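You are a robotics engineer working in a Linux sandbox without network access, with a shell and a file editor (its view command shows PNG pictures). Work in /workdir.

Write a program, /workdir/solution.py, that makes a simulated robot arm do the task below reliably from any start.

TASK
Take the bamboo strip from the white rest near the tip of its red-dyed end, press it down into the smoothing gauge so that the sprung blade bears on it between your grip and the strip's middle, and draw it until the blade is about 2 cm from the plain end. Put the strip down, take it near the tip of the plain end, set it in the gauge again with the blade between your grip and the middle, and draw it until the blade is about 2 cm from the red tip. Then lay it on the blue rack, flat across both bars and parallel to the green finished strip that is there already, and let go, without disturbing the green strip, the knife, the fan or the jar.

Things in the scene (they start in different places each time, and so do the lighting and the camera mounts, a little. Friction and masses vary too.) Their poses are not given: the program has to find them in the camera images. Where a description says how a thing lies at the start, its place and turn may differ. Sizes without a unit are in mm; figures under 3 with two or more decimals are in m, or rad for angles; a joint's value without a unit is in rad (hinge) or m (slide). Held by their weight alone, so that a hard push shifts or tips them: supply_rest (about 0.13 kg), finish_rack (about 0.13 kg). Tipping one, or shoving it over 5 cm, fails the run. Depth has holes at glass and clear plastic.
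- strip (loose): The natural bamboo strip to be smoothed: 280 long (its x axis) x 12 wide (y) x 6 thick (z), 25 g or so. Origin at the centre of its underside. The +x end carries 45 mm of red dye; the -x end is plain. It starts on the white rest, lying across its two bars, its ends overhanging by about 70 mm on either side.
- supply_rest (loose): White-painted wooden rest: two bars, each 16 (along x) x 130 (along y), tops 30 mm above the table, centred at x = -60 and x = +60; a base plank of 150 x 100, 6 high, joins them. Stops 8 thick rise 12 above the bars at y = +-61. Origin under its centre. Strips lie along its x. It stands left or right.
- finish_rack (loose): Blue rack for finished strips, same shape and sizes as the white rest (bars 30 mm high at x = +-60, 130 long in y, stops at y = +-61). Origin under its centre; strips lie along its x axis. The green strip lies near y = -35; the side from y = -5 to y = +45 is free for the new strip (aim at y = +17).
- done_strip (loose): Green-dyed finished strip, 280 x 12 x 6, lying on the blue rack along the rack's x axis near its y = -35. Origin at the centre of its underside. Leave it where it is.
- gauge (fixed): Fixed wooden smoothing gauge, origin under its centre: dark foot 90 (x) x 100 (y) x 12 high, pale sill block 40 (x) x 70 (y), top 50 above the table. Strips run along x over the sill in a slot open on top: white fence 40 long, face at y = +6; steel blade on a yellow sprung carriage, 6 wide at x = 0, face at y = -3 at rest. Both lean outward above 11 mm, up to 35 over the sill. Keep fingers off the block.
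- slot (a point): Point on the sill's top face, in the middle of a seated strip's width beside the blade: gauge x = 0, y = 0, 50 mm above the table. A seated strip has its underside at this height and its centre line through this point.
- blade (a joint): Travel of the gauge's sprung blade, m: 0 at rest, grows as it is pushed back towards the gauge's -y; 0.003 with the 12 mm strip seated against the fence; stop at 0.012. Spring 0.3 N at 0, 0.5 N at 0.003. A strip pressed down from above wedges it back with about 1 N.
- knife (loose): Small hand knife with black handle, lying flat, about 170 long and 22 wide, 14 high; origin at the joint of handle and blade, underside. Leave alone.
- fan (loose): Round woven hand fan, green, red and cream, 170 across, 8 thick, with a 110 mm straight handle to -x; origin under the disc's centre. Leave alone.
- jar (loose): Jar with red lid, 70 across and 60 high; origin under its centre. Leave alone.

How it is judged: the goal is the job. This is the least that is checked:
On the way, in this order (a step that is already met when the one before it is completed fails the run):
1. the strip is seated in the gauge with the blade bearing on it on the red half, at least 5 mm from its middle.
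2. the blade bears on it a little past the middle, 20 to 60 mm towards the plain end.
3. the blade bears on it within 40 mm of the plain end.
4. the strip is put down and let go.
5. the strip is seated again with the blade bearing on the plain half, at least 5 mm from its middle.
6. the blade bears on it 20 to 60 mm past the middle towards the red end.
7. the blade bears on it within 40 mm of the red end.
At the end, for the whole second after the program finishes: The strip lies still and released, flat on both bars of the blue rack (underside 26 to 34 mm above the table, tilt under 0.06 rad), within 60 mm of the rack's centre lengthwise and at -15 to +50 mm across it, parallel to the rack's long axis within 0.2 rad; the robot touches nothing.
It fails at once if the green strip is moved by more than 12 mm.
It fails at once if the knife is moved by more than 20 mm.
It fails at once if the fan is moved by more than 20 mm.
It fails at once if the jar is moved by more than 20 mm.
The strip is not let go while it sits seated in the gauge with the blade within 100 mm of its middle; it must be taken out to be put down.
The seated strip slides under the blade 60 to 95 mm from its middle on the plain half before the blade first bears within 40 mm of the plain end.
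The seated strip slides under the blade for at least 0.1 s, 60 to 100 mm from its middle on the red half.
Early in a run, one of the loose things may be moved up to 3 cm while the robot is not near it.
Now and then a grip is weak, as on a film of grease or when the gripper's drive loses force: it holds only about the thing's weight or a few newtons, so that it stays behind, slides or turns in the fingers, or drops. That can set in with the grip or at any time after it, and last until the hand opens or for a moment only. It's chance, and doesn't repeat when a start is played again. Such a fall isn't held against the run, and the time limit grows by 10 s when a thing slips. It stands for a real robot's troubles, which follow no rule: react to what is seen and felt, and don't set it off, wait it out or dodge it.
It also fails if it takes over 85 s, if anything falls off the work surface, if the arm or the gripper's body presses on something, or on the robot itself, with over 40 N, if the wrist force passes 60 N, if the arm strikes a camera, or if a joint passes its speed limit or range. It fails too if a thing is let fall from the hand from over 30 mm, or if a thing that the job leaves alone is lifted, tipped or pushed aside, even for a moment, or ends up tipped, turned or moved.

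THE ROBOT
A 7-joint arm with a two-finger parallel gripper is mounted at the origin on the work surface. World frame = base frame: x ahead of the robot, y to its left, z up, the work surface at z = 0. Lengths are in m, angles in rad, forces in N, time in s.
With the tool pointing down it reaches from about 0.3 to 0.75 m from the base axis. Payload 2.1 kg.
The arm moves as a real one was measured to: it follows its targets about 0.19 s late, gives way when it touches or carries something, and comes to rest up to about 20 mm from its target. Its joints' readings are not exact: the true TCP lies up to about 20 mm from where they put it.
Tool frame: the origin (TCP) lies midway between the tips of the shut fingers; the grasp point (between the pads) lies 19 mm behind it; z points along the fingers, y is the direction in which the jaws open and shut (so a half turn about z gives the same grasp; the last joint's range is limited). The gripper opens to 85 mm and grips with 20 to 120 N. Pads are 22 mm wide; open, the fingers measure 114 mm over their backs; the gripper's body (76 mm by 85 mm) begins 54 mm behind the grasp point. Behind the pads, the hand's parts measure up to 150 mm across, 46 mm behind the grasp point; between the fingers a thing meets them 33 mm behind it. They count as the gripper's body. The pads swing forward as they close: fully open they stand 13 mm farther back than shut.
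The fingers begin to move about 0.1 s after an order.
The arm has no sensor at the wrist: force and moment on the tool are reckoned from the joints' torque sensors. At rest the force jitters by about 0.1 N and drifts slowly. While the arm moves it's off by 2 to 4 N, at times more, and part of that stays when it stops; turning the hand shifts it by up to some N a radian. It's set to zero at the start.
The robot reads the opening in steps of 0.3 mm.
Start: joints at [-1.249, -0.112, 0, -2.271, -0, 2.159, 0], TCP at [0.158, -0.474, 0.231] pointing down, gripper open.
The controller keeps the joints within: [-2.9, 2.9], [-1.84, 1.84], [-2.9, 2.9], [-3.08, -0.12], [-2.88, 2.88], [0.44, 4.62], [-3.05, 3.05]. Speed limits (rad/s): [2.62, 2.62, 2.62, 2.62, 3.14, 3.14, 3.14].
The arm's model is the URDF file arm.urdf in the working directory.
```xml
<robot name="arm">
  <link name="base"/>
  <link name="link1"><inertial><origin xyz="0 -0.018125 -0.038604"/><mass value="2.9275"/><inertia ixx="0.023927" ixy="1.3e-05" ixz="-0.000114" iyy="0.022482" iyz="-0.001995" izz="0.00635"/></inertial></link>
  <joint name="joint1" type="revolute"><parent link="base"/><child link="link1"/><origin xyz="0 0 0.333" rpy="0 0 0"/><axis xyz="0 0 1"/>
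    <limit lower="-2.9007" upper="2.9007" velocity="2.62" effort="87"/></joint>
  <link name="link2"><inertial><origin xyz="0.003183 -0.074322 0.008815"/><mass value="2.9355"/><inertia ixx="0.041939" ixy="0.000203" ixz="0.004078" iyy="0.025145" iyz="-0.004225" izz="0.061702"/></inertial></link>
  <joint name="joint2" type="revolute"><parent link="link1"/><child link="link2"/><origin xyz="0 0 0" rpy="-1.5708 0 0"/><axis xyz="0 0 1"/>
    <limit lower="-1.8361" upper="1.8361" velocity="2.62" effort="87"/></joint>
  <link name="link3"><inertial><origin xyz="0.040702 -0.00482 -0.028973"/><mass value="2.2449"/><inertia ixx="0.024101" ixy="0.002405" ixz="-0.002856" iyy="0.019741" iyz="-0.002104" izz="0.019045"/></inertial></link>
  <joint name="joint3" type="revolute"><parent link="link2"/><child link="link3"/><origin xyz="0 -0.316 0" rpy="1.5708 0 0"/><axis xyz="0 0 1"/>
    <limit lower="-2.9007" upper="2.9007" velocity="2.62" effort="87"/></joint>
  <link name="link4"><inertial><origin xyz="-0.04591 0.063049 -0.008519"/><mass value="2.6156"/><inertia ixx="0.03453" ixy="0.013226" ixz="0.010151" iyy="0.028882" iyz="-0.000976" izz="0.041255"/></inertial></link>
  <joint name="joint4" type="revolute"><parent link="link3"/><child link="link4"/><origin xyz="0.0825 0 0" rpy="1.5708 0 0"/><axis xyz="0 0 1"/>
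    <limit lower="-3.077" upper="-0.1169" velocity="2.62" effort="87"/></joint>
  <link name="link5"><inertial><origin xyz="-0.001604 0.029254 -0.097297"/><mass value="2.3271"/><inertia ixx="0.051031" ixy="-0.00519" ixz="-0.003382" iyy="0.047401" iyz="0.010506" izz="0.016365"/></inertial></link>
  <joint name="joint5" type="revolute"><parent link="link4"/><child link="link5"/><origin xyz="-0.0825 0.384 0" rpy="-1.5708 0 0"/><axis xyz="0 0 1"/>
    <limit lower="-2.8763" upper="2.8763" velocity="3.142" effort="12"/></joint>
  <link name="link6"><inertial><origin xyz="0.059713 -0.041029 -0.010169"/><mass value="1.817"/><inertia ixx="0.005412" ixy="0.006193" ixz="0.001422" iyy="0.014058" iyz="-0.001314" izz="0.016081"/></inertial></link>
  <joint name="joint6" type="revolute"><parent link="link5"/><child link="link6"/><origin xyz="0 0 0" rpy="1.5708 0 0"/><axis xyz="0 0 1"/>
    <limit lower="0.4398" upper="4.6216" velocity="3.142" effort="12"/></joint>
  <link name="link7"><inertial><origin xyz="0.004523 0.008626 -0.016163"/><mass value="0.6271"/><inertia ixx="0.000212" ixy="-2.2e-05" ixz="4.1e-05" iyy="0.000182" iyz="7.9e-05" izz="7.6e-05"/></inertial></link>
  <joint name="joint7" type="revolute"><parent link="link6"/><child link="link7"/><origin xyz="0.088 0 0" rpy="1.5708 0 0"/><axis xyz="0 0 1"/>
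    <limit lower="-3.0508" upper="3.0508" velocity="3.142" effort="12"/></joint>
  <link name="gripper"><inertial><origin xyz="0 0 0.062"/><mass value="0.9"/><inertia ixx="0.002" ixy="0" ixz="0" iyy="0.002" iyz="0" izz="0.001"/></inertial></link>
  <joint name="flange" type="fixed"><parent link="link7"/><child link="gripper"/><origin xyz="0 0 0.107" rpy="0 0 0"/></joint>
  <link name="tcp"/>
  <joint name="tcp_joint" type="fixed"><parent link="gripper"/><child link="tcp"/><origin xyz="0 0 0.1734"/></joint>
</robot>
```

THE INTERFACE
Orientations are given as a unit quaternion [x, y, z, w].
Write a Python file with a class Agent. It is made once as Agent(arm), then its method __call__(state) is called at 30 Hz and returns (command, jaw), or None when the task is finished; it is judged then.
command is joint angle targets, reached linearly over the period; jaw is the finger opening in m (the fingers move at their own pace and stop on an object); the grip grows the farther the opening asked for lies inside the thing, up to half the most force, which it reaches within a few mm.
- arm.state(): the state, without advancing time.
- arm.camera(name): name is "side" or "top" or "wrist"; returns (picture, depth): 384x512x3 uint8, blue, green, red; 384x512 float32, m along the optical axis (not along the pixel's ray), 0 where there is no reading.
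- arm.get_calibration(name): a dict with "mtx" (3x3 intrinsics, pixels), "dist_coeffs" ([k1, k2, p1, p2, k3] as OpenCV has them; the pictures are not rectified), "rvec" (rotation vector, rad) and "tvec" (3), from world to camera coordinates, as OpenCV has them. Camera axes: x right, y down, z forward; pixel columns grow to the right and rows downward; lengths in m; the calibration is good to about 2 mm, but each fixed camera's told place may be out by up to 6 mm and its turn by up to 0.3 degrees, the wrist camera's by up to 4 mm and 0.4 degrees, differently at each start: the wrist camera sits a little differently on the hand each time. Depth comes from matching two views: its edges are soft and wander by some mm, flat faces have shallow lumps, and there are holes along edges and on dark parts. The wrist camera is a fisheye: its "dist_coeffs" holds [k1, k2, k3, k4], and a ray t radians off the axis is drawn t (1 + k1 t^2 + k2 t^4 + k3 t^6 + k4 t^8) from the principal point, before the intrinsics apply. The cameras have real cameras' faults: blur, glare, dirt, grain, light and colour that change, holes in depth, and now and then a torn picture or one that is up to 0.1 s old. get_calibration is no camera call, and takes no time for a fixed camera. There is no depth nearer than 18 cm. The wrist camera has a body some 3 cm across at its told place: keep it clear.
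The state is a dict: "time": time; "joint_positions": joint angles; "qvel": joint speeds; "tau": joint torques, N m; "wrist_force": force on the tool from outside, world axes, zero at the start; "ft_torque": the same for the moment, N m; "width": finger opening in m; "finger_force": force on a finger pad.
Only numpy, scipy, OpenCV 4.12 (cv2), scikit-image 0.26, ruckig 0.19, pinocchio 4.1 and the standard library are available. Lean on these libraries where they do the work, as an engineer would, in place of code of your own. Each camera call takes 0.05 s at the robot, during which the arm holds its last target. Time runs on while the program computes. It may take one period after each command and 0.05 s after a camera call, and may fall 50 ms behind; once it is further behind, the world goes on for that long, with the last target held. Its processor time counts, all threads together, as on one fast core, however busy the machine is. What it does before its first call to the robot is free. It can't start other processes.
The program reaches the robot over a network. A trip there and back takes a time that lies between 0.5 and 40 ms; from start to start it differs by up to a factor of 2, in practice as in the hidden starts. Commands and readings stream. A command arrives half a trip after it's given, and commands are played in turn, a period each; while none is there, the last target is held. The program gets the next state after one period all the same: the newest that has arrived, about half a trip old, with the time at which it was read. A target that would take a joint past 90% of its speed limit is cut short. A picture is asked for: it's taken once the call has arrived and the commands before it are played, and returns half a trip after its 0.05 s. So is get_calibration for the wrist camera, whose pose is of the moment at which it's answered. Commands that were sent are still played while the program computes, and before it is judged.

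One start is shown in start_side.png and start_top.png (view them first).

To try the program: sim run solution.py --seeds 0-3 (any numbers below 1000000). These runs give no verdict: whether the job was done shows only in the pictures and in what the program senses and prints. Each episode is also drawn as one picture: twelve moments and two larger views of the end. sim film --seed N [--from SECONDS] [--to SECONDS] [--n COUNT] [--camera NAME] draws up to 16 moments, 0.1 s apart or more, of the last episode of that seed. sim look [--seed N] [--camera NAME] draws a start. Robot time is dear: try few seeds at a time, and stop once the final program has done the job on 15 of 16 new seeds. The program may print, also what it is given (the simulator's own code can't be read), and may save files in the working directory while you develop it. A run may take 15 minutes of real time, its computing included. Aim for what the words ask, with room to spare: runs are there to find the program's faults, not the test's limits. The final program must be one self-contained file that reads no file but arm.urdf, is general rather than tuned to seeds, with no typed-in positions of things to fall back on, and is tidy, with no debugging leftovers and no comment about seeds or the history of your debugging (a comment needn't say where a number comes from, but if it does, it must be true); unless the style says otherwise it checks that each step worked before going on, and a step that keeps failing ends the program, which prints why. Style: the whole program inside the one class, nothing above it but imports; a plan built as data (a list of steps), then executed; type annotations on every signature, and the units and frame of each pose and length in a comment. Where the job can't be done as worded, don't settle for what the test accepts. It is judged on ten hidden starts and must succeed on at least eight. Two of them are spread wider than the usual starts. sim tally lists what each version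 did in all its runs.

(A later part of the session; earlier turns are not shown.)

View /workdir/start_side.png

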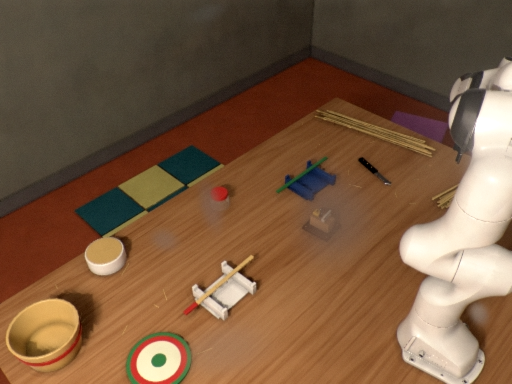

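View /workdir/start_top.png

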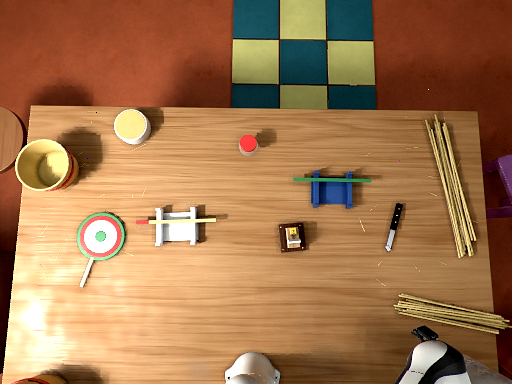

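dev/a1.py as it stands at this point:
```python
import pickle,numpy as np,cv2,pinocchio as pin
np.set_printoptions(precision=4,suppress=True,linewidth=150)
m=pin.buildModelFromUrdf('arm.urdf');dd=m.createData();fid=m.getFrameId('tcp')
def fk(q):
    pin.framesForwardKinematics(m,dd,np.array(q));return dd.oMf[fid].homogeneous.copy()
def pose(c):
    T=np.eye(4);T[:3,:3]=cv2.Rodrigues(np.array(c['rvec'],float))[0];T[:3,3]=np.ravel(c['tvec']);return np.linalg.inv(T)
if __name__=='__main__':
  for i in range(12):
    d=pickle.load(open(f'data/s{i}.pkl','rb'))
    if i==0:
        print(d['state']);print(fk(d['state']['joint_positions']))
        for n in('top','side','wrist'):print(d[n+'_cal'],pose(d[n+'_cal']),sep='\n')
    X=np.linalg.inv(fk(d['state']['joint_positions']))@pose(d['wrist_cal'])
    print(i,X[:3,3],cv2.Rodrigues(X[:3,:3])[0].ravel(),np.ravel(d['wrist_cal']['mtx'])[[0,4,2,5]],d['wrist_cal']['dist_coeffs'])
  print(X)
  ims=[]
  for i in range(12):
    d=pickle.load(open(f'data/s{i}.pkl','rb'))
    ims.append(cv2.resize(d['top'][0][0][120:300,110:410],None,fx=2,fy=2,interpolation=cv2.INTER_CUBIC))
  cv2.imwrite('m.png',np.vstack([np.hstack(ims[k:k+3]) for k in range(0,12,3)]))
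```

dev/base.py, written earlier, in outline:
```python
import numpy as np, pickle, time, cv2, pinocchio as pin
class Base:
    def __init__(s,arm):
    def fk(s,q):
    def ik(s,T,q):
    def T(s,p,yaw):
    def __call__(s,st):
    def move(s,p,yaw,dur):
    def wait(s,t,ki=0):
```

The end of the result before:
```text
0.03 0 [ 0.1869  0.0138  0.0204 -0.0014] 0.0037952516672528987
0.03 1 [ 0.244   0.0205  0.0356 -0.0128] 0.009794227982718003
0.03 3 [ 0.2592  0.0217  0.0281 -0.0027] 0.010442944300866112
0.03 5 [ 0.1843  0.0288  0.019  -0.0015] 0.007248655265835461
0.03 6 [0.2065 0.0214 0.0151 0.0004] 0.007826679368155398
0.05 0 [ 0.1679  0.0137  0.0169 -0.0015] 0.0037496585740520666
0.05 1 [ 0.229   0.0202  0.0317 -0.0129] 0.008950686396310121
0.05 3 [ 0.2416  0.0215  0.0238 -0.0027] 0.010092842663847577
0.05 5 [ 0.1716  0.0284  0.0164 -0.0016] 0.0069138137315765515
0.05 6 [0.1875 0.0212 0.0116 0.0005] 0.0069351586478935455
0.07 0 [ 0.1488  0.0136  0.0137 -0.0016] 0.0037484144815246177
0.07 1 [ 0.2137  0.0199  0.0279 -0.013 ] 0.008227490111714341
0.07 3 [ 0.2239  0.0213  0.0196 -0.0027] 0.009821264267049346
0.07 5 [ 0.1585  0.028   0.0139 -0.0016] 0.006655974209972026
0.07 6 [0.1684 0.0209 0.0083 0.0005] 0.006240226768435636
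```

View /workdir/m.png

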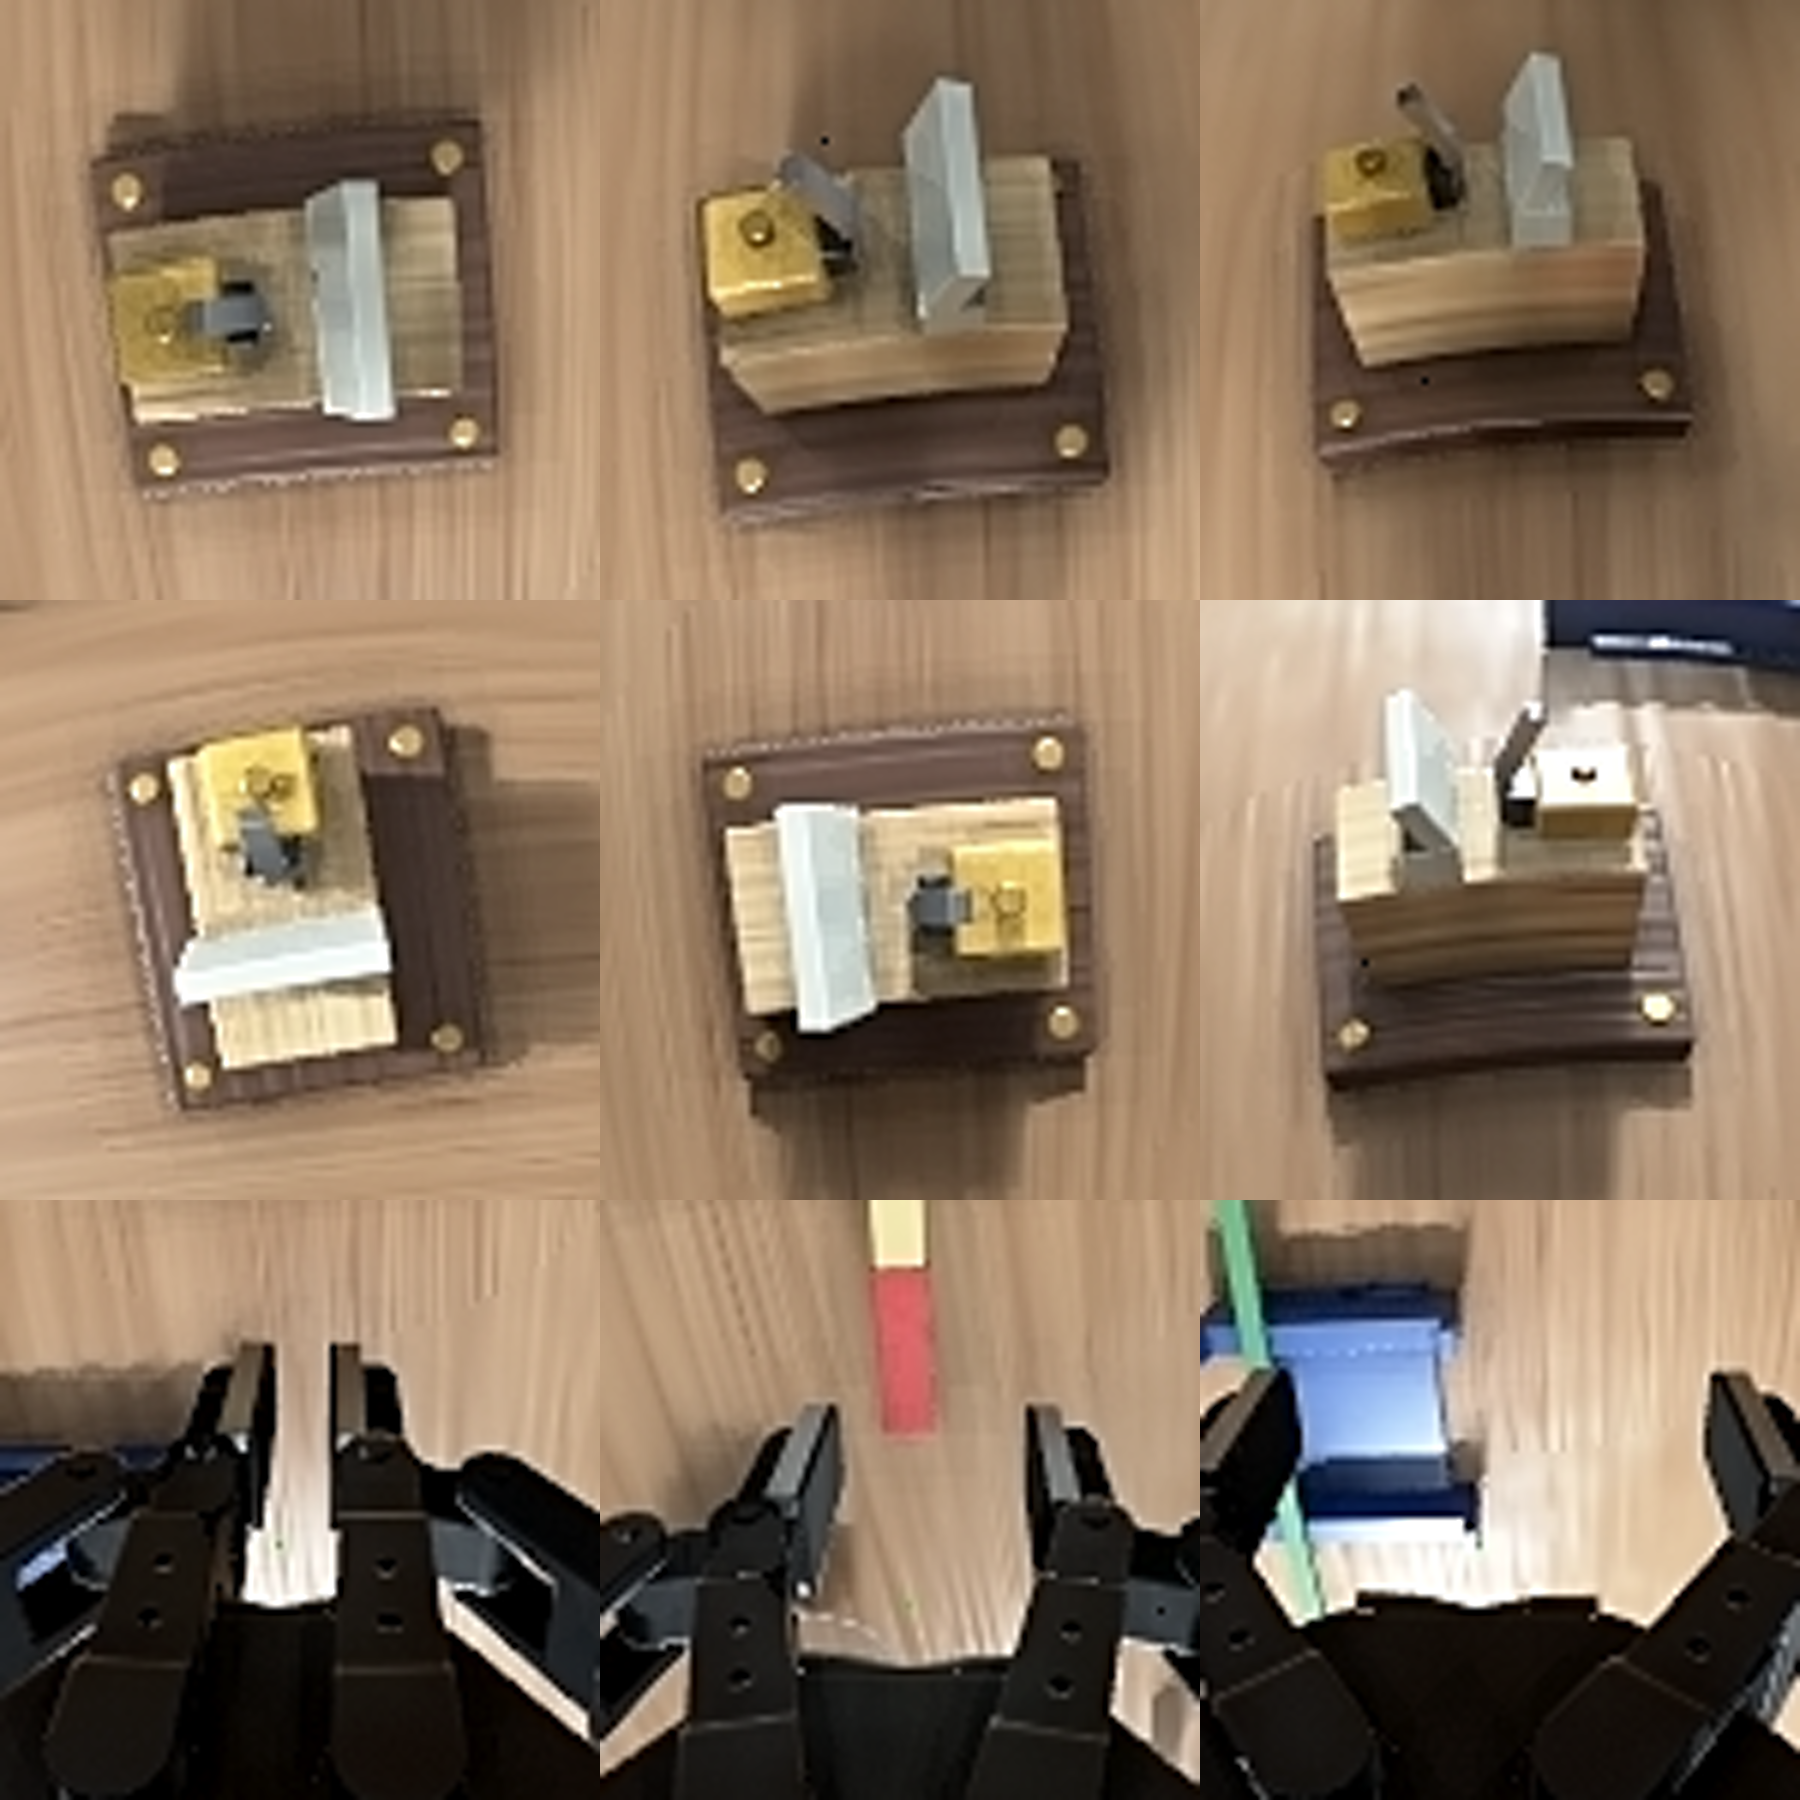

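```bash
cd /workdir; cat > dev/id.py <<'E'
from a1 import *
from scipy.optimize import least_squares
log,shots=pickle.load(open('data/e1.pkl','rb'))
t=np.array([l['time'] for l in log]);q=np.array([l['joint_positions'] for l in log]);c=np.array([l['cmd'] for l in log]);v=np.array([l['qvel'] for l in log]);tau=np.array([l['tau'] for l in log])
print(np.unique(np.diff(t).round(4),return_counts=True))
a=np.gradient(v,t,axis=0)
J=np.array([pin.computeFrameJacobian(m,dd,x,fid,pin.LOCAL_WORLD_ALIGNED).copy() for x in q])
dyn=np.array([pin.rnea(m,dd,x,y,z).copy()-pin.computeGeneralizedGravity(m,dd,x) for x,y,z in zip(q,v,a)])
ok=np.r_[False,(np.diff(t)[1:]<.05)&(np.diff(t)[:-1]<.05),False]
for off in (0,.1734,.11):
 Jx=J.copy();Jx[:,:3]+=np.cross(J[:,3:].transpose(0,2,1),[0,0,off]).transpose(0,2,1)
 JL=np.einsum('nki,nkj->nij',Jx[:,:3],Jx[:,:3]);JR=np.einsum('nki,nkj->nij',Jx[:,3:],Jx[:,3:])
 for dl in (.03,.045,.06):
  e=np.array([np.interp(t-dl,t,c[:,j]) for j in range(7)]).T-q
  for kx in (400,750):
    K=np.diag([40,30,50,25,35,25,10.])+kx*JL+15*JR;D=np.diag([4,6,5,5,3,2,1.])+37*JL+2*JR
    r=np.einsum('nij,nj->ni',K,e)-np.einsum('nij,nj->ni',D,v)-dyn
    o=[]
    for j in (0,1,3,5,6):
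        k=ok&(abs(v[:,j])>.015);A=np.c_[np.sign(v[k,j]),v[k,j],a[k,j],np.ones(k.sum())];x=np.linalg.lstsq(A,r[k,j],rcond=None)[0]
        o.append(np.r_[x,np.std(A@x-r[k,j])].round(2))
    print(off,dl,kx,*o)
print(np.std(v[95:105],0),np.std(q[100:110],0))
E
python3 dev/id.py
```

```text
(array([0.025 , 0.0333, 0.0334, 0.2333, 0.2334, 0.2416, 0.2417]), array([  1, 842, 421,   1,   1,   3,   5]))
0 0.03 400 [ 0.32 13.82  1.96 -0.27  1.22] [ 1.38 -0.7   1.14 -1.55  1.15] [0.95 8.49 1.92 1.02 0.67] [ 1.03 -1.99 -0.07  0.46  1.12] [ 0.52  2.21  0.37 -0.05  0.41]
0 0.03 750 [ 1.34 24.79  3.87 -0.51  1.75] [ 2.14 -3.17  2.19 -2.35  3.41] [ 1.6  18.9   3.53  1.76  1.6 ] [ 1.04 -8.61 -0.69  0.85  2.78] [ 0.52  2.21  0.37 -0.05  0.41]
0 0.045 400 [ 0.35 11.8   1.6  -0.24  1.04] [ 1.32 -0.7   1.   -1.55  1.01] [0.94 7.4  1.63 1.02 0.62] [ 1.03 -1.82 -0.07  0.44  1.02] [ 0.51  1.85  0.3  -0.03  0.34]
0 0.045 750 [ 1.31 21.98  3.3  -0.47  1.55] [ 2.02 -2.87  2.   -2.35  3.13] [ 1.58 17.15  3.07  1.76  1.48] [ 1.04 -8.1  -0.65  0.82  2.59] [ 0.51  1.85  0.3  -0.03  0.34]
0 0.06 400 [ 0.38  9.77  1.26 -0.21  0.87] [ 1.25 -0.71  0.86 -1.55  0.87] [0.93 6.3  1.35 1.02 0.58] [ 1.02 -1.65 -0.07  0.42  0.93] [ 0.5   1.48  0.24 -0.02  0.28]
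0 0.06 750 [ 1.27 19.16  2.75 -0.44  1.36] [ 1.91 -2.59  1.82 -2.36  2.85] [ 1.57 15.38  2.61  1.75  1.37] [ 1.03 -7.58 -0.6   0.79  2.41] [ 0.5   1.48  0.24 -0.02  0.28]
0.1734 0.03 400 [ 0.46 13.58  1.93 -0.31  1.22] [ 1.52  2.79  1.56 -1.47  0.91] [0.98 5.96 1.27 0.71 0.51] [ 0.9  -0.01  0.15  0.26  0.26] [ 0.51  2.22  0.37 -0.04  0.39]
0.1734 0.03 750 [ 1.62 24.33  3.78 -0.61  1.77] [ 2.37  5.11  3.   -2.22  2.75] [ 1.67 12.59  2.22  1.17  1.54] [ 0.81 -3.64 -0.23  0.44  0.77] [ 0.5   2.24  0.37 -0.03  0.37]
0.1734 0.045 400 [ 0.48 11.56  1.57 -0.27  1.05] [ 1.46  2.5   1.38 -1.47  0.79] [0.97 5.13 1.05 0.71 0.44] [ 0.89 -0.03  0.13  0.25  0.23] [ 0.51  1.86  0.3  -0.03  0.33]
0.1734 0.045 750 [ 1.57 21.53  3.22 -0.57  1.57] [ 2.27  4.86  2.73 -2.23  2.52] [ 1.64 11.32  1.88  1.17  1.41] [ 0.8  -3.48 -0.21  0.43  0.71] [ 0.5   1.87  0.31 -0.02  0.31]
0.1734 0.06 400 [ 0.5   9.54  1.22 -0.24  0.88] [ 1.4   2.19  1.19 -1.48  0.67] [0.95 4.3  0.83 0.71 0.37] [ 0.88 -0.05  0.11  0.24  0.2 ] [ 0.5   1.49  0.24 -0.02  0.27]
0.1734 0.06 750 [ 1.53 18.72  2.67 -0.52  1.39] [ 2.16  4.59  2.46 -2.23  2.3 ] [ 1.62 10.05  1.54  1.18  1.28] [ 0.79 -3.31 -0.2   0.41  0.64] [ 0.49  1.5   0.24 -0.01  0.25]
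0.11 0.03 400 [ 0.41 13.67  1.94 -0.3   1.22] [ 1.44  1.49  1.4  -1.47  1.01] [1.   6.94 1.51 0.8  0.5 ] [ 0.89 -0.67  0.07  0.31  0.57] [ 0.52  2.22  0.37 -0.05  0.4 ]
0.11 0.03 750 [ 1.52 24.5   3.81 -0.58  1.75] [ 2.24  2.04  2.69 -2.21  3.02] [ 1.69 15.    2.7   1.34  1.46] [ 0.78 -5.32 -0.39  0.56  1.52] [ 0.51  2.23  0.37 -0.04  0.38]
0.11 0.045 400 [ 0.43 11.65  1.58 -0.26  1.05] [ 1.38  1.31  1.23 -1.47  0.88] [0.98 6.02 1.26 0.8  0.43] [ 0.88 -0.62  0.06  0.3   0.51] [ 0.51  1.85  0.3  -0.03  0.33]
0.11 0.045 750 [ 1.47 21.7   3.25 -0.53  1.56] [ 2.13  1.99  2.45 -2.22  2.78] [ 1.67 13.56  2.31  1.34  1.33] [ 0.78 -5.03 -0.37  0.54  1.41] [ 0.5   1.86  0.3  -0.03  0.32]
0.11 0.06 400 [ 0.46  9.63  1.24 -0.23  0.88] [ 1.32  1.11  1.06 -1.48  0.76] [0.97 5.09 1.02 0.8  0.37] [ 0.88 -0.57  0.05  0.29  0.46] [ 0.5   1.49  0.24 -0.02  0.27]
0.11 0.06 750 [ 1.43 18.88  2.7  -0.49  1.37] [ 2.03  1.92  2.21 -2.22  2.53] [ 1.65 12.11  1.93  1.34  1.2 ] [ 0.77 -4.74 -0.34  0.52  1.3 ] [ 0.49  1.49  0.24 -0.01  0.26]
[0.0008 0.0034 0.0009 0.004  0.0011 0.001  0.0086] [0.     0.     0.     0.     0.     0.     0.0002]
```

```bash
cd /workdir; which gcc cc g++; cat dev/base.py > dev/e2.py; cat >> dev/e2.py <<'E'
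class Agent(Base):
    name='e2'
    def run(s):
        s.snap('start',('wrist','top'));s.jaw=0.0
        yield from s.move([.5,.1,.2],1.5,2.5);s.snap('shut');s.jaw=.035
        q0=s.q.copy();rng=np.random.default_rng(0);ph=rng.uniform(0,6,(3,7));w=rng.uniform(.7,1.3,(3,7))*np.array([[1],[2.7],[6]]);A=np.array([[.06],[.03],[.012]])
        for i in range(420):
            t=i/30;s.q=q0+min(1,t,14-t)*(A*np.sin(w*t+ph)).sum(0);yield
        for i in range(120):
            if i%10==0:s.q=q0+rng.uniform(-.03,.03,7)
            yield
        yield from s.wait(.5);s.snap('end')
E
sim run dev/e2.py --seeds 9
cat > dev/id2.py <<'E'
from a1 import *
import sys
for name in ('e2','e1'):
 log,shots=pickle.load(open(f'data/{name}.pkl','rb'))
 t=np.array([l['time'] for l in log]);q=np.array([l['joint_positions'] for l in log]);c=np.array([l['cmd'] for l in log]);v=np.array([l['qvel'] for l in log])
 a=np.gradient(v,t,axis=0);N=len(t)
 J=np.array([pin.computeFrameJacobian(m,dd,x,fid,pin.LOCAL_WORLD_ALIGNED).copy() for x in q])
 dyn=np.array([pin.rnea(m,dd,x,y,z).copy()-pin.computeGeneralizedGravity(m,dd,x) for x,y,z in zip(q,v,a)])
 ok=np.r_[False,(np.diff(t)[1:]<.05)&(np.diff(t)[:-1]<.05),False]
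 Jx=J.copy();Jx[:,:3]+=np.cross(J[:,3:].transpose(0,2,1),[0,0,.1734]).transpose(0,2,1)
 JL=np.einsum('nki,nkj->nij',Jx[:,:3],Jx[:,:3]);JR=np.einsum('nki,nkj->nij',Jx[:,3:],Jx[:,3:])
 mv=lambda M,x:np.einsum('nij,nj->ni',M,x)[...,None];dg=lambda x:x[:,:,None]*np.eye(7)
 for dl in (.03,.05,.07,.09,.11):
  e=np.array([np.interp(t-dl,t,c[:,j]) for j in range(7)]).T-q
  y=(mv(JL,e)*400+dg(e)@np.array([40,30,50,25,35,25,10.])[:,None]+15*mv(JR,e))[...,0]
  A=np.concatenate([mv(JL,e),mv(JR,e),mv(JL,v),mv(JR,v),dyn[...,None],dg(v),dg(np.sign(v)),dg(a),dg(np.ones((N,7)))],2)
  k=ok[:,None]&(abs(v)>.02);x=np.linalg.lstsq(A[k],y[k],rcond=None)[0]
  print(name,dl,'res',np.std(A[k]@x-y[k]).round(3),x[:5].round(2),'\n  D',x[5:12].round(2),'F',x[12:19].round(2),'\n  arm',x[19:26].round(2),'bias',x[26:].round(2))
E
python3 dev/id2.py
```

```text
seed 9: ran (22.72 s, 0.09 s of it while the program computed)
  peaks (forces smoothed over 0.04 s; joint_speed as a share of its limit): {'wrist_N': 3.45, 'joint_speed': 0.5}
seed 9 drawn, picture: /workdir/pics/film_14_9.png
1 run
e2 0.03 res 0.25 [462.09  12.39 -22.46   0.82  -0.27] 
  D [ 9.15  8.34 10.73  7.24  5.98  3.67  1.63] F [0.34 0.28 0.36 0.2  0.53 0.54 0.23] 
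  arm [0.76 1.19 1.04 0.53 0.23 0.27 0.15] bias [-0.09 -0.2   0.24 -0.14 -0.05 -0.09  0.02]
e2 0.05 res 0.226 [450.78  12.14 -19.63   0.84  -0.19] 
  D [ 8.41  7.93 10.11  6.92  5.37  3.41  1.38] F [0.36 0.3  0.38 0.21 0.54 0.54 0.24] 
  arm [0.65 1.02 0.9  0.46 0.2  0.23 0.12] bias [-0.1  -0.23  0.24 -0.11 -0.04 -0.09  0.02]
e2 0.07 res 0.205 [429.81  11.69 -15.57   0.87  -0.08] 
  D [7.65 7.51 9.39 6.59 4.76 3.13 1.15] F [0.39 0.33 0.4  0.24 0.55 0.54 0.26] 
  arm [0.53 0.85 0.75 0.39 0.17 0.19 0.09] bias [-0.12 -0.28  0.23 -0.07 -0.04 -0.08  0.03]
e2 0.09 res 0.177 [361.84  10.32  -5.61   1.04   0.14] 
  D [6.83 7.08 8.22 6.29 4.17 2.81 0.89] F [0.45 0.45 0.47 0.33 0.57 0.56 0.29] 
  arm [0.43 0.67 0.57 0.31 0.15 0.15 0.07] bias [-0.14 -0.44  0.2   0.07 -0.03 -0.04  0.03]
e2 0.11 res 0.134 [222.06   6.22  11.67   1.44   0.51] 
  D [5.85 6.7  6.67 5.94 3.58 2.37 0.78] F [0.58 0.72 0.58 0.56 0.62 0.66 0.36] 
  arm [0.3  0.47 0.36 0.2  0.11 0.1  0.05] bias [-0.18 -0.78  0.14  0.36 -0.03  0.04  0.04]
e1 0.03 res 0.158 [372.16  12.94  -4.96   0.55   0.02] 
  D [8.96 7.74 2.25 7.35 0.   4.02 1.94] F [0.72 0.7  0.72 0.6  0.   0.75 0.25] 
  arm [ 0.98  1.16 -0.01  0.79 -0.    0.43  0.18] bias [-0.08 -0.45  0.72 -0.02  0.   -0.    0.01]
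e1 0.05 res 0.145 [351.97  12.4   -1.26   0.6    0.11] 
  D [8.14 7.3  1.   6.92 0.   3.71 1.76] F [ 0.7   0.73  0.77  0.61 -0.    0.75  0.26] 
  arm [ 0.81  1.   -0.2   0.67  0.    0.36  0.14] bias [-0.08 -0.51  0.77  0.02  0.    0.01  0.01]
e1 0.07 res 0.134 [331.65  11.93   1.88   0.62   0.18] 
  D [ 7.29  6.87 -0.04  6.46 -0.    3.39  1.58] F [0.68 0.74 0.8  0.62 0.   0.74 0.26] 
  arm [ 0.64  0.86 -0.37  0.54  0.    0.29  0.1 ] bias [-0.09 -0.57  0.8   0.06  0.    0.02  0.01]
e1 0.09 res 0.127 [316.28  11.66   3.6    0.59   0.22] 
  D [ 6.4   6.44 -0.69  5.96  0.    3.03  1.39] F [0.67 0.75 0.81 0.63 0.   0.73 0.26] 
  arm [ 0.49  0.74 -0.5   0.42 -0.    0.23  0.07] bias [-0.09 -0.61  0.81  0.09  0.    0.02  0.01]
e1 0.11 res 0.123 [307.63  11.6    3.88   0.53   0.22] 
  D [ 5.49  5.99 -0.97  5.44 -0.    2.67  1.2 ] F [0.65 0.74 0.8  0.64 0.   0.72 0.26] 
  arm [ 0.35  0.62 -0.57  0.31  0.    0.18  0.03] bias [-0.09 -0.64  0.8   0.1   0.    0.02  0.02]
which: no gcc in (/usr/local/sbin:/usr/local/bin:/usr/sbin:/usr/bin:/sbin:/bin)
which: no cc in (/usr/local/sbin:/usr/local/bin:/usr/sbin:/usr/bin:/sbin:/bin)
which: no g++ in (/usr/local/sbin:/usr/local/bin:/usr/sbin:/usr/bin:/sbin:/bin)
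```

```bash
cd /workdir; cat > dev/id3.py <<'E'
from a1 import *
import sys
from scipy.optimize import least_squares
name=sys.argv[1]
log,shots=pickle.load(open(f'data/{name}.pkl','rb'))
t=np.array([l['time'] for l in log]);q=np.array([l['joint_positions'] for l in log]);c=np.array([l['cmd'] for l in log]);v=np.array([l['qvel'] for l in log])
t=t[:900];q=q[:900];c=c[:900];v=v[:900]
gap=np.where(np.diff(t)>.05)[0]
tc=np.r_[t,t[gap+1]-1/30];cc=np.r_[c,c[gap]];o=np.argsort(tc);tc=tc[o];cc=cc[o]
h=1/120;T=np.arange(t[0],t[-1],h);Q=np.array([np.interp(T,t,q[:,j]) for j in range(7)]).T;V=np.array([np.interp(T,t,v[:,j]) for j in range(7)]).T
Ms=[];JL=[];JR=[];Cs=[]
for x,y in zip(Q,V):
    M=pin.crba(m,dd,x);Ms.append(np.triu(M)+np.triu(M,1).T);Cs.append(pin.nonLinearEffects(m,dd,x,y).copy()-pin.computeGeneralizedGravity(m,dd,x))
    J=pin.computeFrameJacobian(m,dd,x,fid,pin.LOCAL_WORLD_ALIGNED);R=fk(x)[:3,2];L=J[:3]+np.cross(J[3:].T,-.1734*R).T;JL.append(L.T@L);JR.append(J[3:].T@J[3:])
p0=np.r_[40,30,50,25,35,25,10, 4,6,5,5,3,2,1, 400,15,37,2, .8,.9,.8,.8,.6,.8,.3, np.zeros(7), .3,.3,.3,.3,.1,.1,.1,.05]
sg=np.r_[p0[:18]*.5,np.full(7,.5),np.full(7,.5),np.full(7,.2),.03]
def sim(P):
    B=len(P);x=np.tile(Q[0],(B,1));w=np.zeros((B,7));out=[];I=np.eye(7);f=np.zeros((B,7))
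    C=np.array([[np.interp(T-p[-1],tc,cc[:,j]) for j in range(7)] for p in P])
    for i in range(len(T)):
        K=P[:,:7,None]*I+P[:,14,None,None]*JL[i]+P[:,15,None,None]*JR[i];D=P[:,7:14,None]*I+P[:,16,None,None]*JL[i]+P[:,17,None,None]*JR[i]
        M=Ms[i]+abs(P[:,32:39,None])*I
        A=M+h*D+h*P[:,18:25,None]*I/np.sqrt(w[:,:,None]**2+.001**2)
        b=np.einsum('bij,bj->bi',M,w)+h*(np.einsum('bij,bj->bi',K,C[:,:,i]-x)-Cs[i]-P[:,25:32])
        for _ in range(3):
            w=np.linalg.solve(A,b[...,None])[...,0];A=M+h*D+h*P[:,18:25,None]*I/np.sqrt(w[:,:,None]**2+.001**2)
        out.append(x);x=x+h*w
    return (np.array(out)-Q[:,None]).transpose(1,0,2)[:,::4].reshape(B,-1)
p=p0.copy()
for it in range(7):
    R=sim(np.vstack([p,p+np.diag(sg*.01)]));r=R[0];Jm=(R[1:]-r).T/.01/.01
    print(it,r.reshape(-1,7).std(0)*1e3)
    p=p+sg*np.linalg.solve(Jm.T@Jm+np.eye(len(p)),-Jm.T@r/.01-(p-p0)/sg)
print('Kq',p[:7],'\nDq',p[7:14],'\nx',p[14:18],'\nF',p[18:25],'\nb',p[25:32],'\narm',p[32:39],p[-1]);np.save(f'data/{name}_id.npy',p)
E
export OMP_NUM_THREADS=1; (python3 dev/id3.py e2 > o2 &  python3 dev/id3.py e1 > o1; wait); cat o2 o1; rm o1 o2
```

```text
0 [21.1624 13.2362  5.4898 12.7781  5.2134  4.7429 16.2547]
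1 [1.5176 2.0461 0.9282 1.5323 0.6757 0.9562 1.9231]
2 [0.3233 1.1415 0.421  0.7824 0.3663 0.5316 0.9138]
3 [0.2963 1.0884 0.3289 0.6873 0.3334 0.6348 0.6552]
4 [0.3031 1.1106 0.3413 0.7068 0.3301 0.5416 0.6489]
5 [0.2974 1.093  0.3293 0.6905 0.3327 0.6292 0.6545]
6 [0.3033 1.11   0.3409 0.706  0.33   0.5418 0.649 ]
Kq [37.0111 31.0736 53.9268 24.8495 34.3347 24.6471  8.8728] 
Dq [4.9086 6.9635 5.6903 5.7786 3.2286 2.0135 0.8083] 
x [398.9229  15.0619  37.7291   2.0548] 
F [0.7566 1.126  0.777  0.9519 0.7155 0.8365 0.4322] 
b [-0.1809 -1.2685  0.108   0.7548 -0.0414  0.1709  0.0426] 
arm [0.1626 0.3287 0.2113 0.156  0.0019 0.0213 0.0239] 0.11713420183961169
0 [16.6431 16.7842  3.0869 18.4012  0.2914  9.2303 59.4752]
1 [inf inf inf inf inf inf inf]
2 [nan nan nan nan nan nan nan]
3 [nan nan nan nan nan nan nan]
4 [nan nan nan nan nan nan nan]
5 [nan nan nan nan nan nan nan]
6 [nan nan nan nan nan nan nan]
Kq [nan nan nan nan nan nan nan] 
Dq [nan nan nan nan nan nan nan] 
x [nan nan nan nan] 
F [nan nan nan nan nan nan nan] 
b [nan nan nan nan nan nan nan] 
arm [nan nan nan nan nan nan nan] nan
/workdir/dev/id3.py:26: RuntimeWarning: overflow encountered in square
  w=np.linalg.solve(A,b[...,None])[...,0];A=M+h*D+h*P[:,18:25,None]*I/np.sqrt(w[:,:,None]**2+.001**2)
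/workdir/dev/id3.py:23: RuntimeWarning: overflow encountered in square
  A=M+h*D+h*P[:,18:25,None]*I/np.sqrt(w[:,:,None]**2+.001**2)
numpy/_core/_methods.py:193: RuntimeWarning: overflow encountered in multiply
  x = um.multiply(x, x, out=x)
/workdir/dev/id3.py:33: RuntimeWarning: overflow encountered in matmul
  p=p+sg*np.linalg.solve(Jm.T@Jm+np.eye(len(p)),-Jm.T@r/.01-(p-p0)/sg)
/workdir/dev/id3.py:33: RuntimeWarning: invalid value encountered in matmul
  p=p+sg*np.linalg.solve(Jm.T@Jm+np.eye(len(p)),-Jm.T@r/.01-(p-p0)/sg)
```

```bash
cd /workdir; export OMP_NUM_THREADS=1; sed -i 's/^p=p0.copy()/p=np.load("data\/e2_id.npy");p0=p.copy();sg[:18]*=.1;sg[32:39]*=.1/' dev/id3.py; python3 dev/id3.py e1
cat > dev/osim.py <<'E'
# offline arm model for controller tuning
from a1 import *
from base import Base
P=np.load('data/e2_id.npy');KQ=np.array([40,30,50,25,35,25,10.]);DQ=np.array([4.9,7,5.7,5.8,3.2,2,.8]);F0=np.array([.75,1.1,.78,.95,.72,.84,.43]);ARM=np.array([.16,.3,.2,.15,.02,.02,.02])
def mats(x):
    M=pin.crba(m,dd,x);M=np.triu(M)+np.triu(M,1).T+np.diag(ARM)
    J=pin.computeFrameJacobian(m,dd,x,fid,pin.LOCAL_WORLD_ALIGNED);R=fk(x)[:3,2];L=J[:3]+np.cross(J[3:].T,-.1734*R).T;A=L.T@L;B=J[3:].T@J[3:]
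    return M,np.diag(KQ)+400*A+15*B,np.diag(DQ)+37*A+2*B
def run(ctl,refs,seed,delay=.117):
    rng=np.random.default_rng(seed);F=F0*rng.uniform(.75,1.25,7);b=P[25:32]+rng.normal(0,.25,7)*F0
    x=refs[0].copy();w=np.zeros(7);h=1/240;C=[x]*8;out=[];f=np.zeros(7)
    for k,r in enumerate(refs):
        out.append(x);C.append(ctl(k,x,w));M,K,D=mats(x);Ai=np.linalg.inv(M+h*D)
        for i in range(8):
            u=len(C)-1+(i+.5)/8-delay*30;i0=int(u);c=C[i0]+(C[min(i0+1,len(C)-1)]-C[i0])*(u-i0)
            w0=Ai@(M@w+h*(K@(c-x)-b))
            for _ in range(3):
                for j in range(7): f[j]=np.clip(f[j]+(w0[j]-h*Ai[j]@f)/(h*Ai[j,j]),-F[j],F[j])
            w=w0-h*Ai@f;x=x+h*w
    return np.array(out)
B=Base(None);B.q=np.array([.2,.3,0,-2.2,0,2.5,-1.3]);B.q=B.ik(B.T([.65,-.1,.12],1.4),B.q);B.st={'joint_positions':B.q};refs=[];marks=[]
def add(g):
    for _ in g:refs.append(B.q.copy())
def hold(t):
    refs.extend([B.q.copy()]*int(t*30));marks.append(len(refs)-1)
hold(1.5);add(B.move([.5,.1,.1],1.6,1.8));hold(.6);add(B.move([.503,.1,.07],1.61,.8));hold(.6);add(B.move([.502,.1,.048],1.61,.8));hold(.6);d0=len(refs)
for k in (1,2,3):add(B.move([.502-.002*k,.1+.055*k,.048],1.61,1.3));hold(.5)
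refs=np.array(refs)
def make(al,dith,kp,ki,e0,per=4,lead=3.5,v0=.01):
    S={'b':np.array([0,-1,0,.6,0,.15,0])};V=np.gradient(refs,axis=0)*30;A=np.gradient(V,axis=0)*30
    def ctl(k,x,w):
        M,K,D=mats(refs[k]);u=max(k-lead,0);i=int(u);e=refs[i]+(refs[i+1]-refs[i])*(u-i)-x
        S['b']=S['b']+ki/30*K@e
        fr=np.clip(V[k]/v0+e/e0,-1,1)
        dz=dith*(1 if k%per<per/2 else -1)
        tau=M@A[k]+D@V[k]+F0*np.clip(al*fr+dz*(1-abs(fr)),-2,2)+S['b']+kp*K@e
        return refs[k]+np.linalg.solve(K,tau)
    return ctl
def tip(q):
    T=fk(q);return T[:3,3]-.17*T[:3,0]
def ev(*a,**k):
    E=[];Dm=[]
    for s in range(4):
        o=run(make(*a,**k),refs,s,.10+.01*s);E.append([np.linalg.norm(tip(o[i])-tip(refs[i])) for i in marks[1:]])
        Dm.append(np.abs([(tip(o[i])-tip(refs[i-3]))[[0,2]] for i in range(d0,len(refs))]).max(0))
    print(a,k,(np.mean(E,0)*1e3).round(1),(np.max(E)*1e3).round(1),(np.mean(Dm,0)*1e3).round(1),flush=True)
if __name__=='__main__':
    from multiprocessing import Pool
    L=[(.8,0,1,2,.003),(.8,0,1,1,.003),(.7,0,1.5,2,.002),(.9,0,.5,1,.004),(.9,0,1,3,.006),(.9,1,.7,2,1),(.9,1.5,.7,2,1),(.9,1.5,1,3,1),(.9,1.2,1,3,.01),(.9,1.2,.5,1.5,.01),(.9,2,1,3,1,2),(.9,1.5,1,3,1,2),(.9,1.2,1,3,1,4,3.5,.03),(.9,1.5,1,3,1,4,3.5,.03),(.9,1.,1,2,.01,4,3.5,.02),(.9,.6,1,2,.005,4,3.5,.02)]
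    Pool(4).starmap(ev,L)
E
python3 dev/osim.py
```

```text
0 [ 2.6137  2.3924  3.1972  1.6597  0.6664  2.8452 50.5213]
1 [12.1132  2.734   4.1658  2.8616  6.2468  2.9242 44.0668]
2 [12.089   2.7298  4.2415  2.8386  8.6452  2.9044 44.0658]
3 [12.0193  2.7307  4.2507  2.9085 10.2479  2.8922 43.9827]
4 [12.1029  2.6814  4.3014  2.423  12.8913  3.1773 45.2896]
5 [12.002   2.6515  4.2706  2.3021 10.9458  3.4077 43.9497]
6 [11.6036  2.6072  4.0099  2.2898 12.657   3.3446 42.9582]
Kq [30.6905 29.4331 86.7728 24.6016 35.2024 20.9382  7.5932] 
Dq [3.1669 6.8087 5.4463 5.9021 3.2269 1.9682 0.8179] 
x [281.7323  14.2933  39.5391   2.0854] 
F [ 2.0092  0.8918  0.2841  0.8558 -0.781   0.7319  0.7474] 
b [-0.4452 -0.9886 -0.2233  0.4452  0.207   0.1467 -0.3014] 
arm [ 0.2025  0.3675  0.214   0.1801  0.0022  0.0645 -0.024 ] 0.08780236307143958
(0.9, 0, 0.5, 1, 0.004) {} [1.  1.  0.6 0.6 0.3 0.3] 1.6 [1.3 0.6]
(0.8, 0, 1, 2, 0.003) {} [0.7 0.8 0.4 0.6 0.4 0.5] 1.2 [1.2 0.8]
(0.7, 0, 1.5, 2, 0.002) {} [0.7 1.6 0.9 1.  1.9 4.6] 17.3 [3.4 1.2]
(0.8, 0, 1, 1, 0.003) {} [0.7 1.2 0.5 0.7 0.5 0.5] 1.8 [1.2 0.7]
(0.9, 0, 1, 3, 0.006) {} [0.7 0.7 0.7 0.7 0.7 0.7] 1.3 [1.8 1.4]
(0.9, 1.5, 0.7, 2, 1) {} [0.6 0.5 0.4 0.3 0.5 0.5] 0.9 [0.9 0.8]
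(0.9, 1.5, 1, 3, 1) {} [0.4 0.4 0.4 0.3 0.5 0.4] 0.7 [1.  0.9]
(0.9, 1, 0.7, 2, 1) {} [0.5 0.4 0.4 0.3 0.3 0.3] 1.0 [1.1 0.7]
(0.9, 1.2, 1, 3, 0.01) {} [0.3 0.4 0.3 0.2 0.3 0.3] 0.7 [0.9 0.7]
(0.9, 1.2, 1, 3, 1, 4, 3.5, 0.03) {} [0.4 0.4 0.3 0.4 0.4 0.3] 0.7 [1.2 1.3]
(0.9, 2, 1, 3, 1, 2) {} [0.4 0.4 0.4 0.3 0.3 0.3] 0.8 [0.9 0.8]
(0.9, 1.2, 0.5, 1.5, 0.01) {} [0.6 0.5 0.3 0.4 0.4 0.3] 1.1 [0.9 0.5]
(0.9, 1.5, 1, 3, 1, 2) {} [0.4 0.4 0.5 0.3 0.5 0.4] 0.9 [1.1 1.2]
(0.9, 1.5, 1, 3, 1, 4, 3.5, 0.03) {} [0.4 0.3 0.4 0.3 0.4 0.4] 0.7 [1.1 1.4]
(0.9, 1.0, 1, 2, 0.01, 4, 3.5, 0.02) {} [0.4 0.4 0.3 0.3 0.3 0.3] 1.1 [1.1 0.8]
(0.9, 0.6, 1, 2, 0.005, 4, 3.5, 0.02) {} [0.6 0.8 0.4 0.5 0.6 0.4] 1.4 [1.2 1.1]
```

```bash
cd /workdir; cat > dev/a5.py <<'E'
from a1 import *
log,shots=pickle.load(open('data/e1.pkl','rb'));shots+=pickle.load(open('data/e2.pkl','rb'))[1]
c=shots[0]['wrist_cal'];K=c['mtx'];v,u=np.mgrid[:384,:512];xy=np.dstack([(u-K[0,2])/K[0,0],(v-K[1,2])/K[1,1]]);r=np.linalg.norm(xy,axis=2)
th=np.linspace(0,1.9,500);k=c['dist_coeffs'];t=np.interp(r,th*(1+k[0]*th**2+k[1]*th**4),th)
ray=np.dstack([xy*(np.tan(np.minimum(t,1.5))/r)[...,None],np.ones_like(r)])
ims=[]
for d in shots:
    dep=d['wrist'][1];T=pose(d['wrist_cal']);W=(ray*dep[...,None])@T[:3,:3].T+T[:3,3]
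    s=W[(dep>0)&(t<1.1)];s=s[(abs(s[:,2])<.04)&(np.linalg.norm(s[:,:2]-T[:2,3],axis=1)<.35)];A=np.c_[s[:,:2]-T[:2,3],np.ones(len(s))];kk=np.ones(len(s),bool)
    for tt in(.01,.005,.003,.003):
        pl=np.linalg.lstsq(A[kk],s[kk,2],rcond=None)[0];kk=abs(A@pl-s[:,2])<tt
    print(d['tag'],T[:3,3],pl*1e3,np.std((A@pl-s[:,2])[kk])*1e3,kk.sum())
    H=W[...,2]-(W[...,:2]-T[:2,3])@pl[:2]-pl[2]
    z=cv2.applyColorMap(np.clip((H+.01)/.05*255,0,255).astype(np.uint8),cv2.COLORMAP_TURBO);z[dep==0]=0
    if d['tag'] in('g200','g110','g70c','s130','s70','end'):ims.append(z)
cv2.imwrite('m.png',np.vstack([np.hstack(ims[k:k+3]) for k in range(0,len(ims),3)]))
E
python3 dev/a5.py
```

View /workdir/m.png

```text
g200 [0.4857 0.0088 0.3436] [ 38.584  -14.3998   8.6431] 1.1613359487952888 26539
g110 [0.4834 0.0083 0.2549] [ 37.8655 -10.4548   8.7258] 0.8931054901270492 27998
g70 [0.4868 0.0089 0.2122] [37.6965 -8.6726  8.6956] 0.7546195012505356 18292
g70b [0.4876 0.0891 0.2122] [39.0148 -4.4228  8.3945] 0.752265566168792 20424
g70c [0.4886 0.1744 0.2133] [40.5027 -0.6882  8.4185] 0.760979627723155 18349
gfront [ 0.483  -0.005   0.2258] [29.1805 -9.4715  9.9196] 0.8028157742437492 22383
s130 [ 0.6595 -0.2143  0.2721] [ 30.2729 -31.6561  11.8576] 0.9452571462906788 25848
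s70 [ 0.6583 -0.2143  0.2123] [ 30.8379 -30.3452  12.9935] 0.7546713409036228 15985
r140 [0.5019 0.0132 0.2863] [ 25.3883 -26.2257   6.271 ] 0.9869697604161741 28792
r70 [0.5027 0.0133 0.2136] [ 25.5653 -23.1797   6.533 ] 0.7760375371710116 20449
r70c [ 0.5    -0.1531  0.2132] [ 17.4461 -33.2956   6.0597] 0.7638929636332733 21819
start [ 0.1407 -0.3936  0.3742] [-12.6284 -33.0357   7.6047] 1.242987112068836 27594
shut [0.4762 0.0187 0.3398] [ 33.9348 -19.2822  10.3781] 1.1514073113035053 26875
end [0.4881 0.0043 0.3534] [ 33.6854 -21.7482  11.2652] 1.1931733733868422 24854
```

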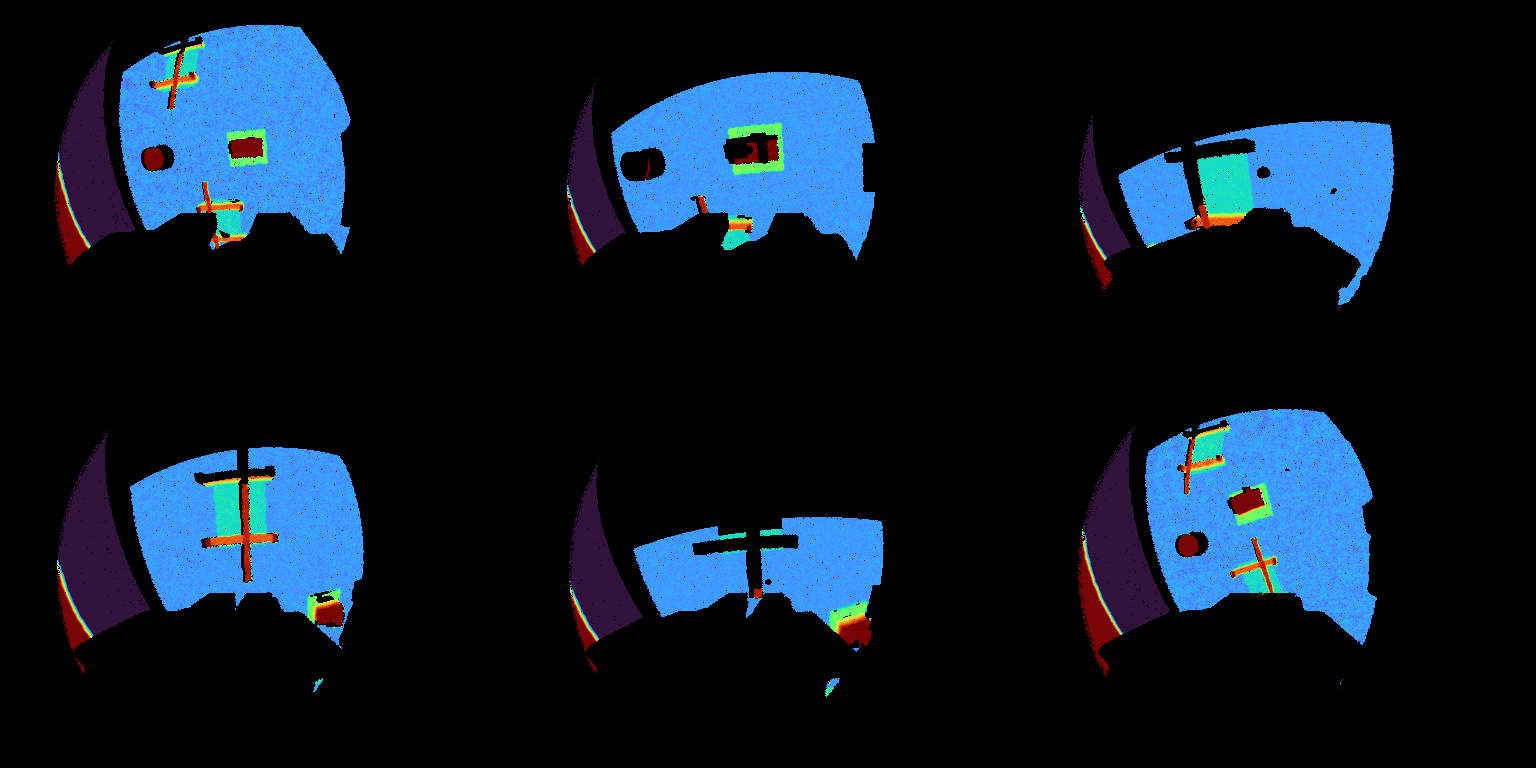

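```bash
cd /workdir; cat > dev/a6.py <<'E'
exec(open('dev/a5.py').read().split('ims=[]')[0])
from scipy.optimize import least_squares
X=np.linalg.inv(fk(shots[0]['st']['joint_positions']))@pose(shots[0]['wrist_cal'])
obs=[]
for d in shots[:11]:
    dep=d['wrist'][1];T=pose(d['wrist_cal']);W=(ray*dep[...,None])@T[:3,:3].T+T[:3,3]
    s=W[(dep>0)&(t<1.1)];s=s[(abs(s[:,2])<.04)&(np.linalg.norm(s[:,:2]-T[:2,3],axis=1)<.35)];A=np.c_[s[:,:2]-T[:2,3],np.ones(len(s))];kk=np.ones(len(s),bool)
    for tt in(.01,.005,.003,.003):
        pl=np.linalg.lstsq(A[kk],s[kk,2],rcond=None)[0];kk=abs(A@pl-s[:,2])<tt
    xy=np.array([[0,0],[.1,0],[0,.1]]);P=np.c_[xy+T[:2,3],xy@pl[:2]+pl[2]]
    obs.append((d['st']['joint_positions'],(P-T[:3,3])@T[:3,:3]))
sg=np.r_[np.full(7,.02),np.full(3,.002),np.full(3,.004)]
def res(x):
    r=[]
    for q,P in obs:
        T=fk(q+x[:7])@X@pin.exp6(x[7:]).homogeneous;z=P@T[2,:3]+T[2,3];r+=[z[0],z[1]-z[0],z[2]-z[0]]
    return np.r_[np.array(r)/.0002,x/sg]
o=least_squares(res,np.zeros(13));print(o.x*1e3);print(o.fun[:-13].reshape(-1,3)*.2)
E
python3 dev/a6.py
```

```text
[  0.      10.394    6.503    2.2163  29.4466 -23.3116  -0.1556  -0.087   -0.7875   1.5647   2.4121   3.1262   1.0867]
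[[-0.0431 -0.0053 -0.0152]
 [-0.0172 -0.0308 -0.0035]
 [ 0.0192 -0.0256 -0.0115]
 [ 0.023  -0.0189 -0.006 ]
 [ 0.0432 -0.005  -0.0104]
 [ 0.0722 -0.072  -0.0003]
 [ 0.0088  0.0819  0.0039]
 [-0.0283  0.0661 -0.0078]
 [-0.04   -0.0338  0.0239]
 [-0.0033 -0.0185 -0.0013]
 [-0.0171  0.0246 -0.0371]]
```

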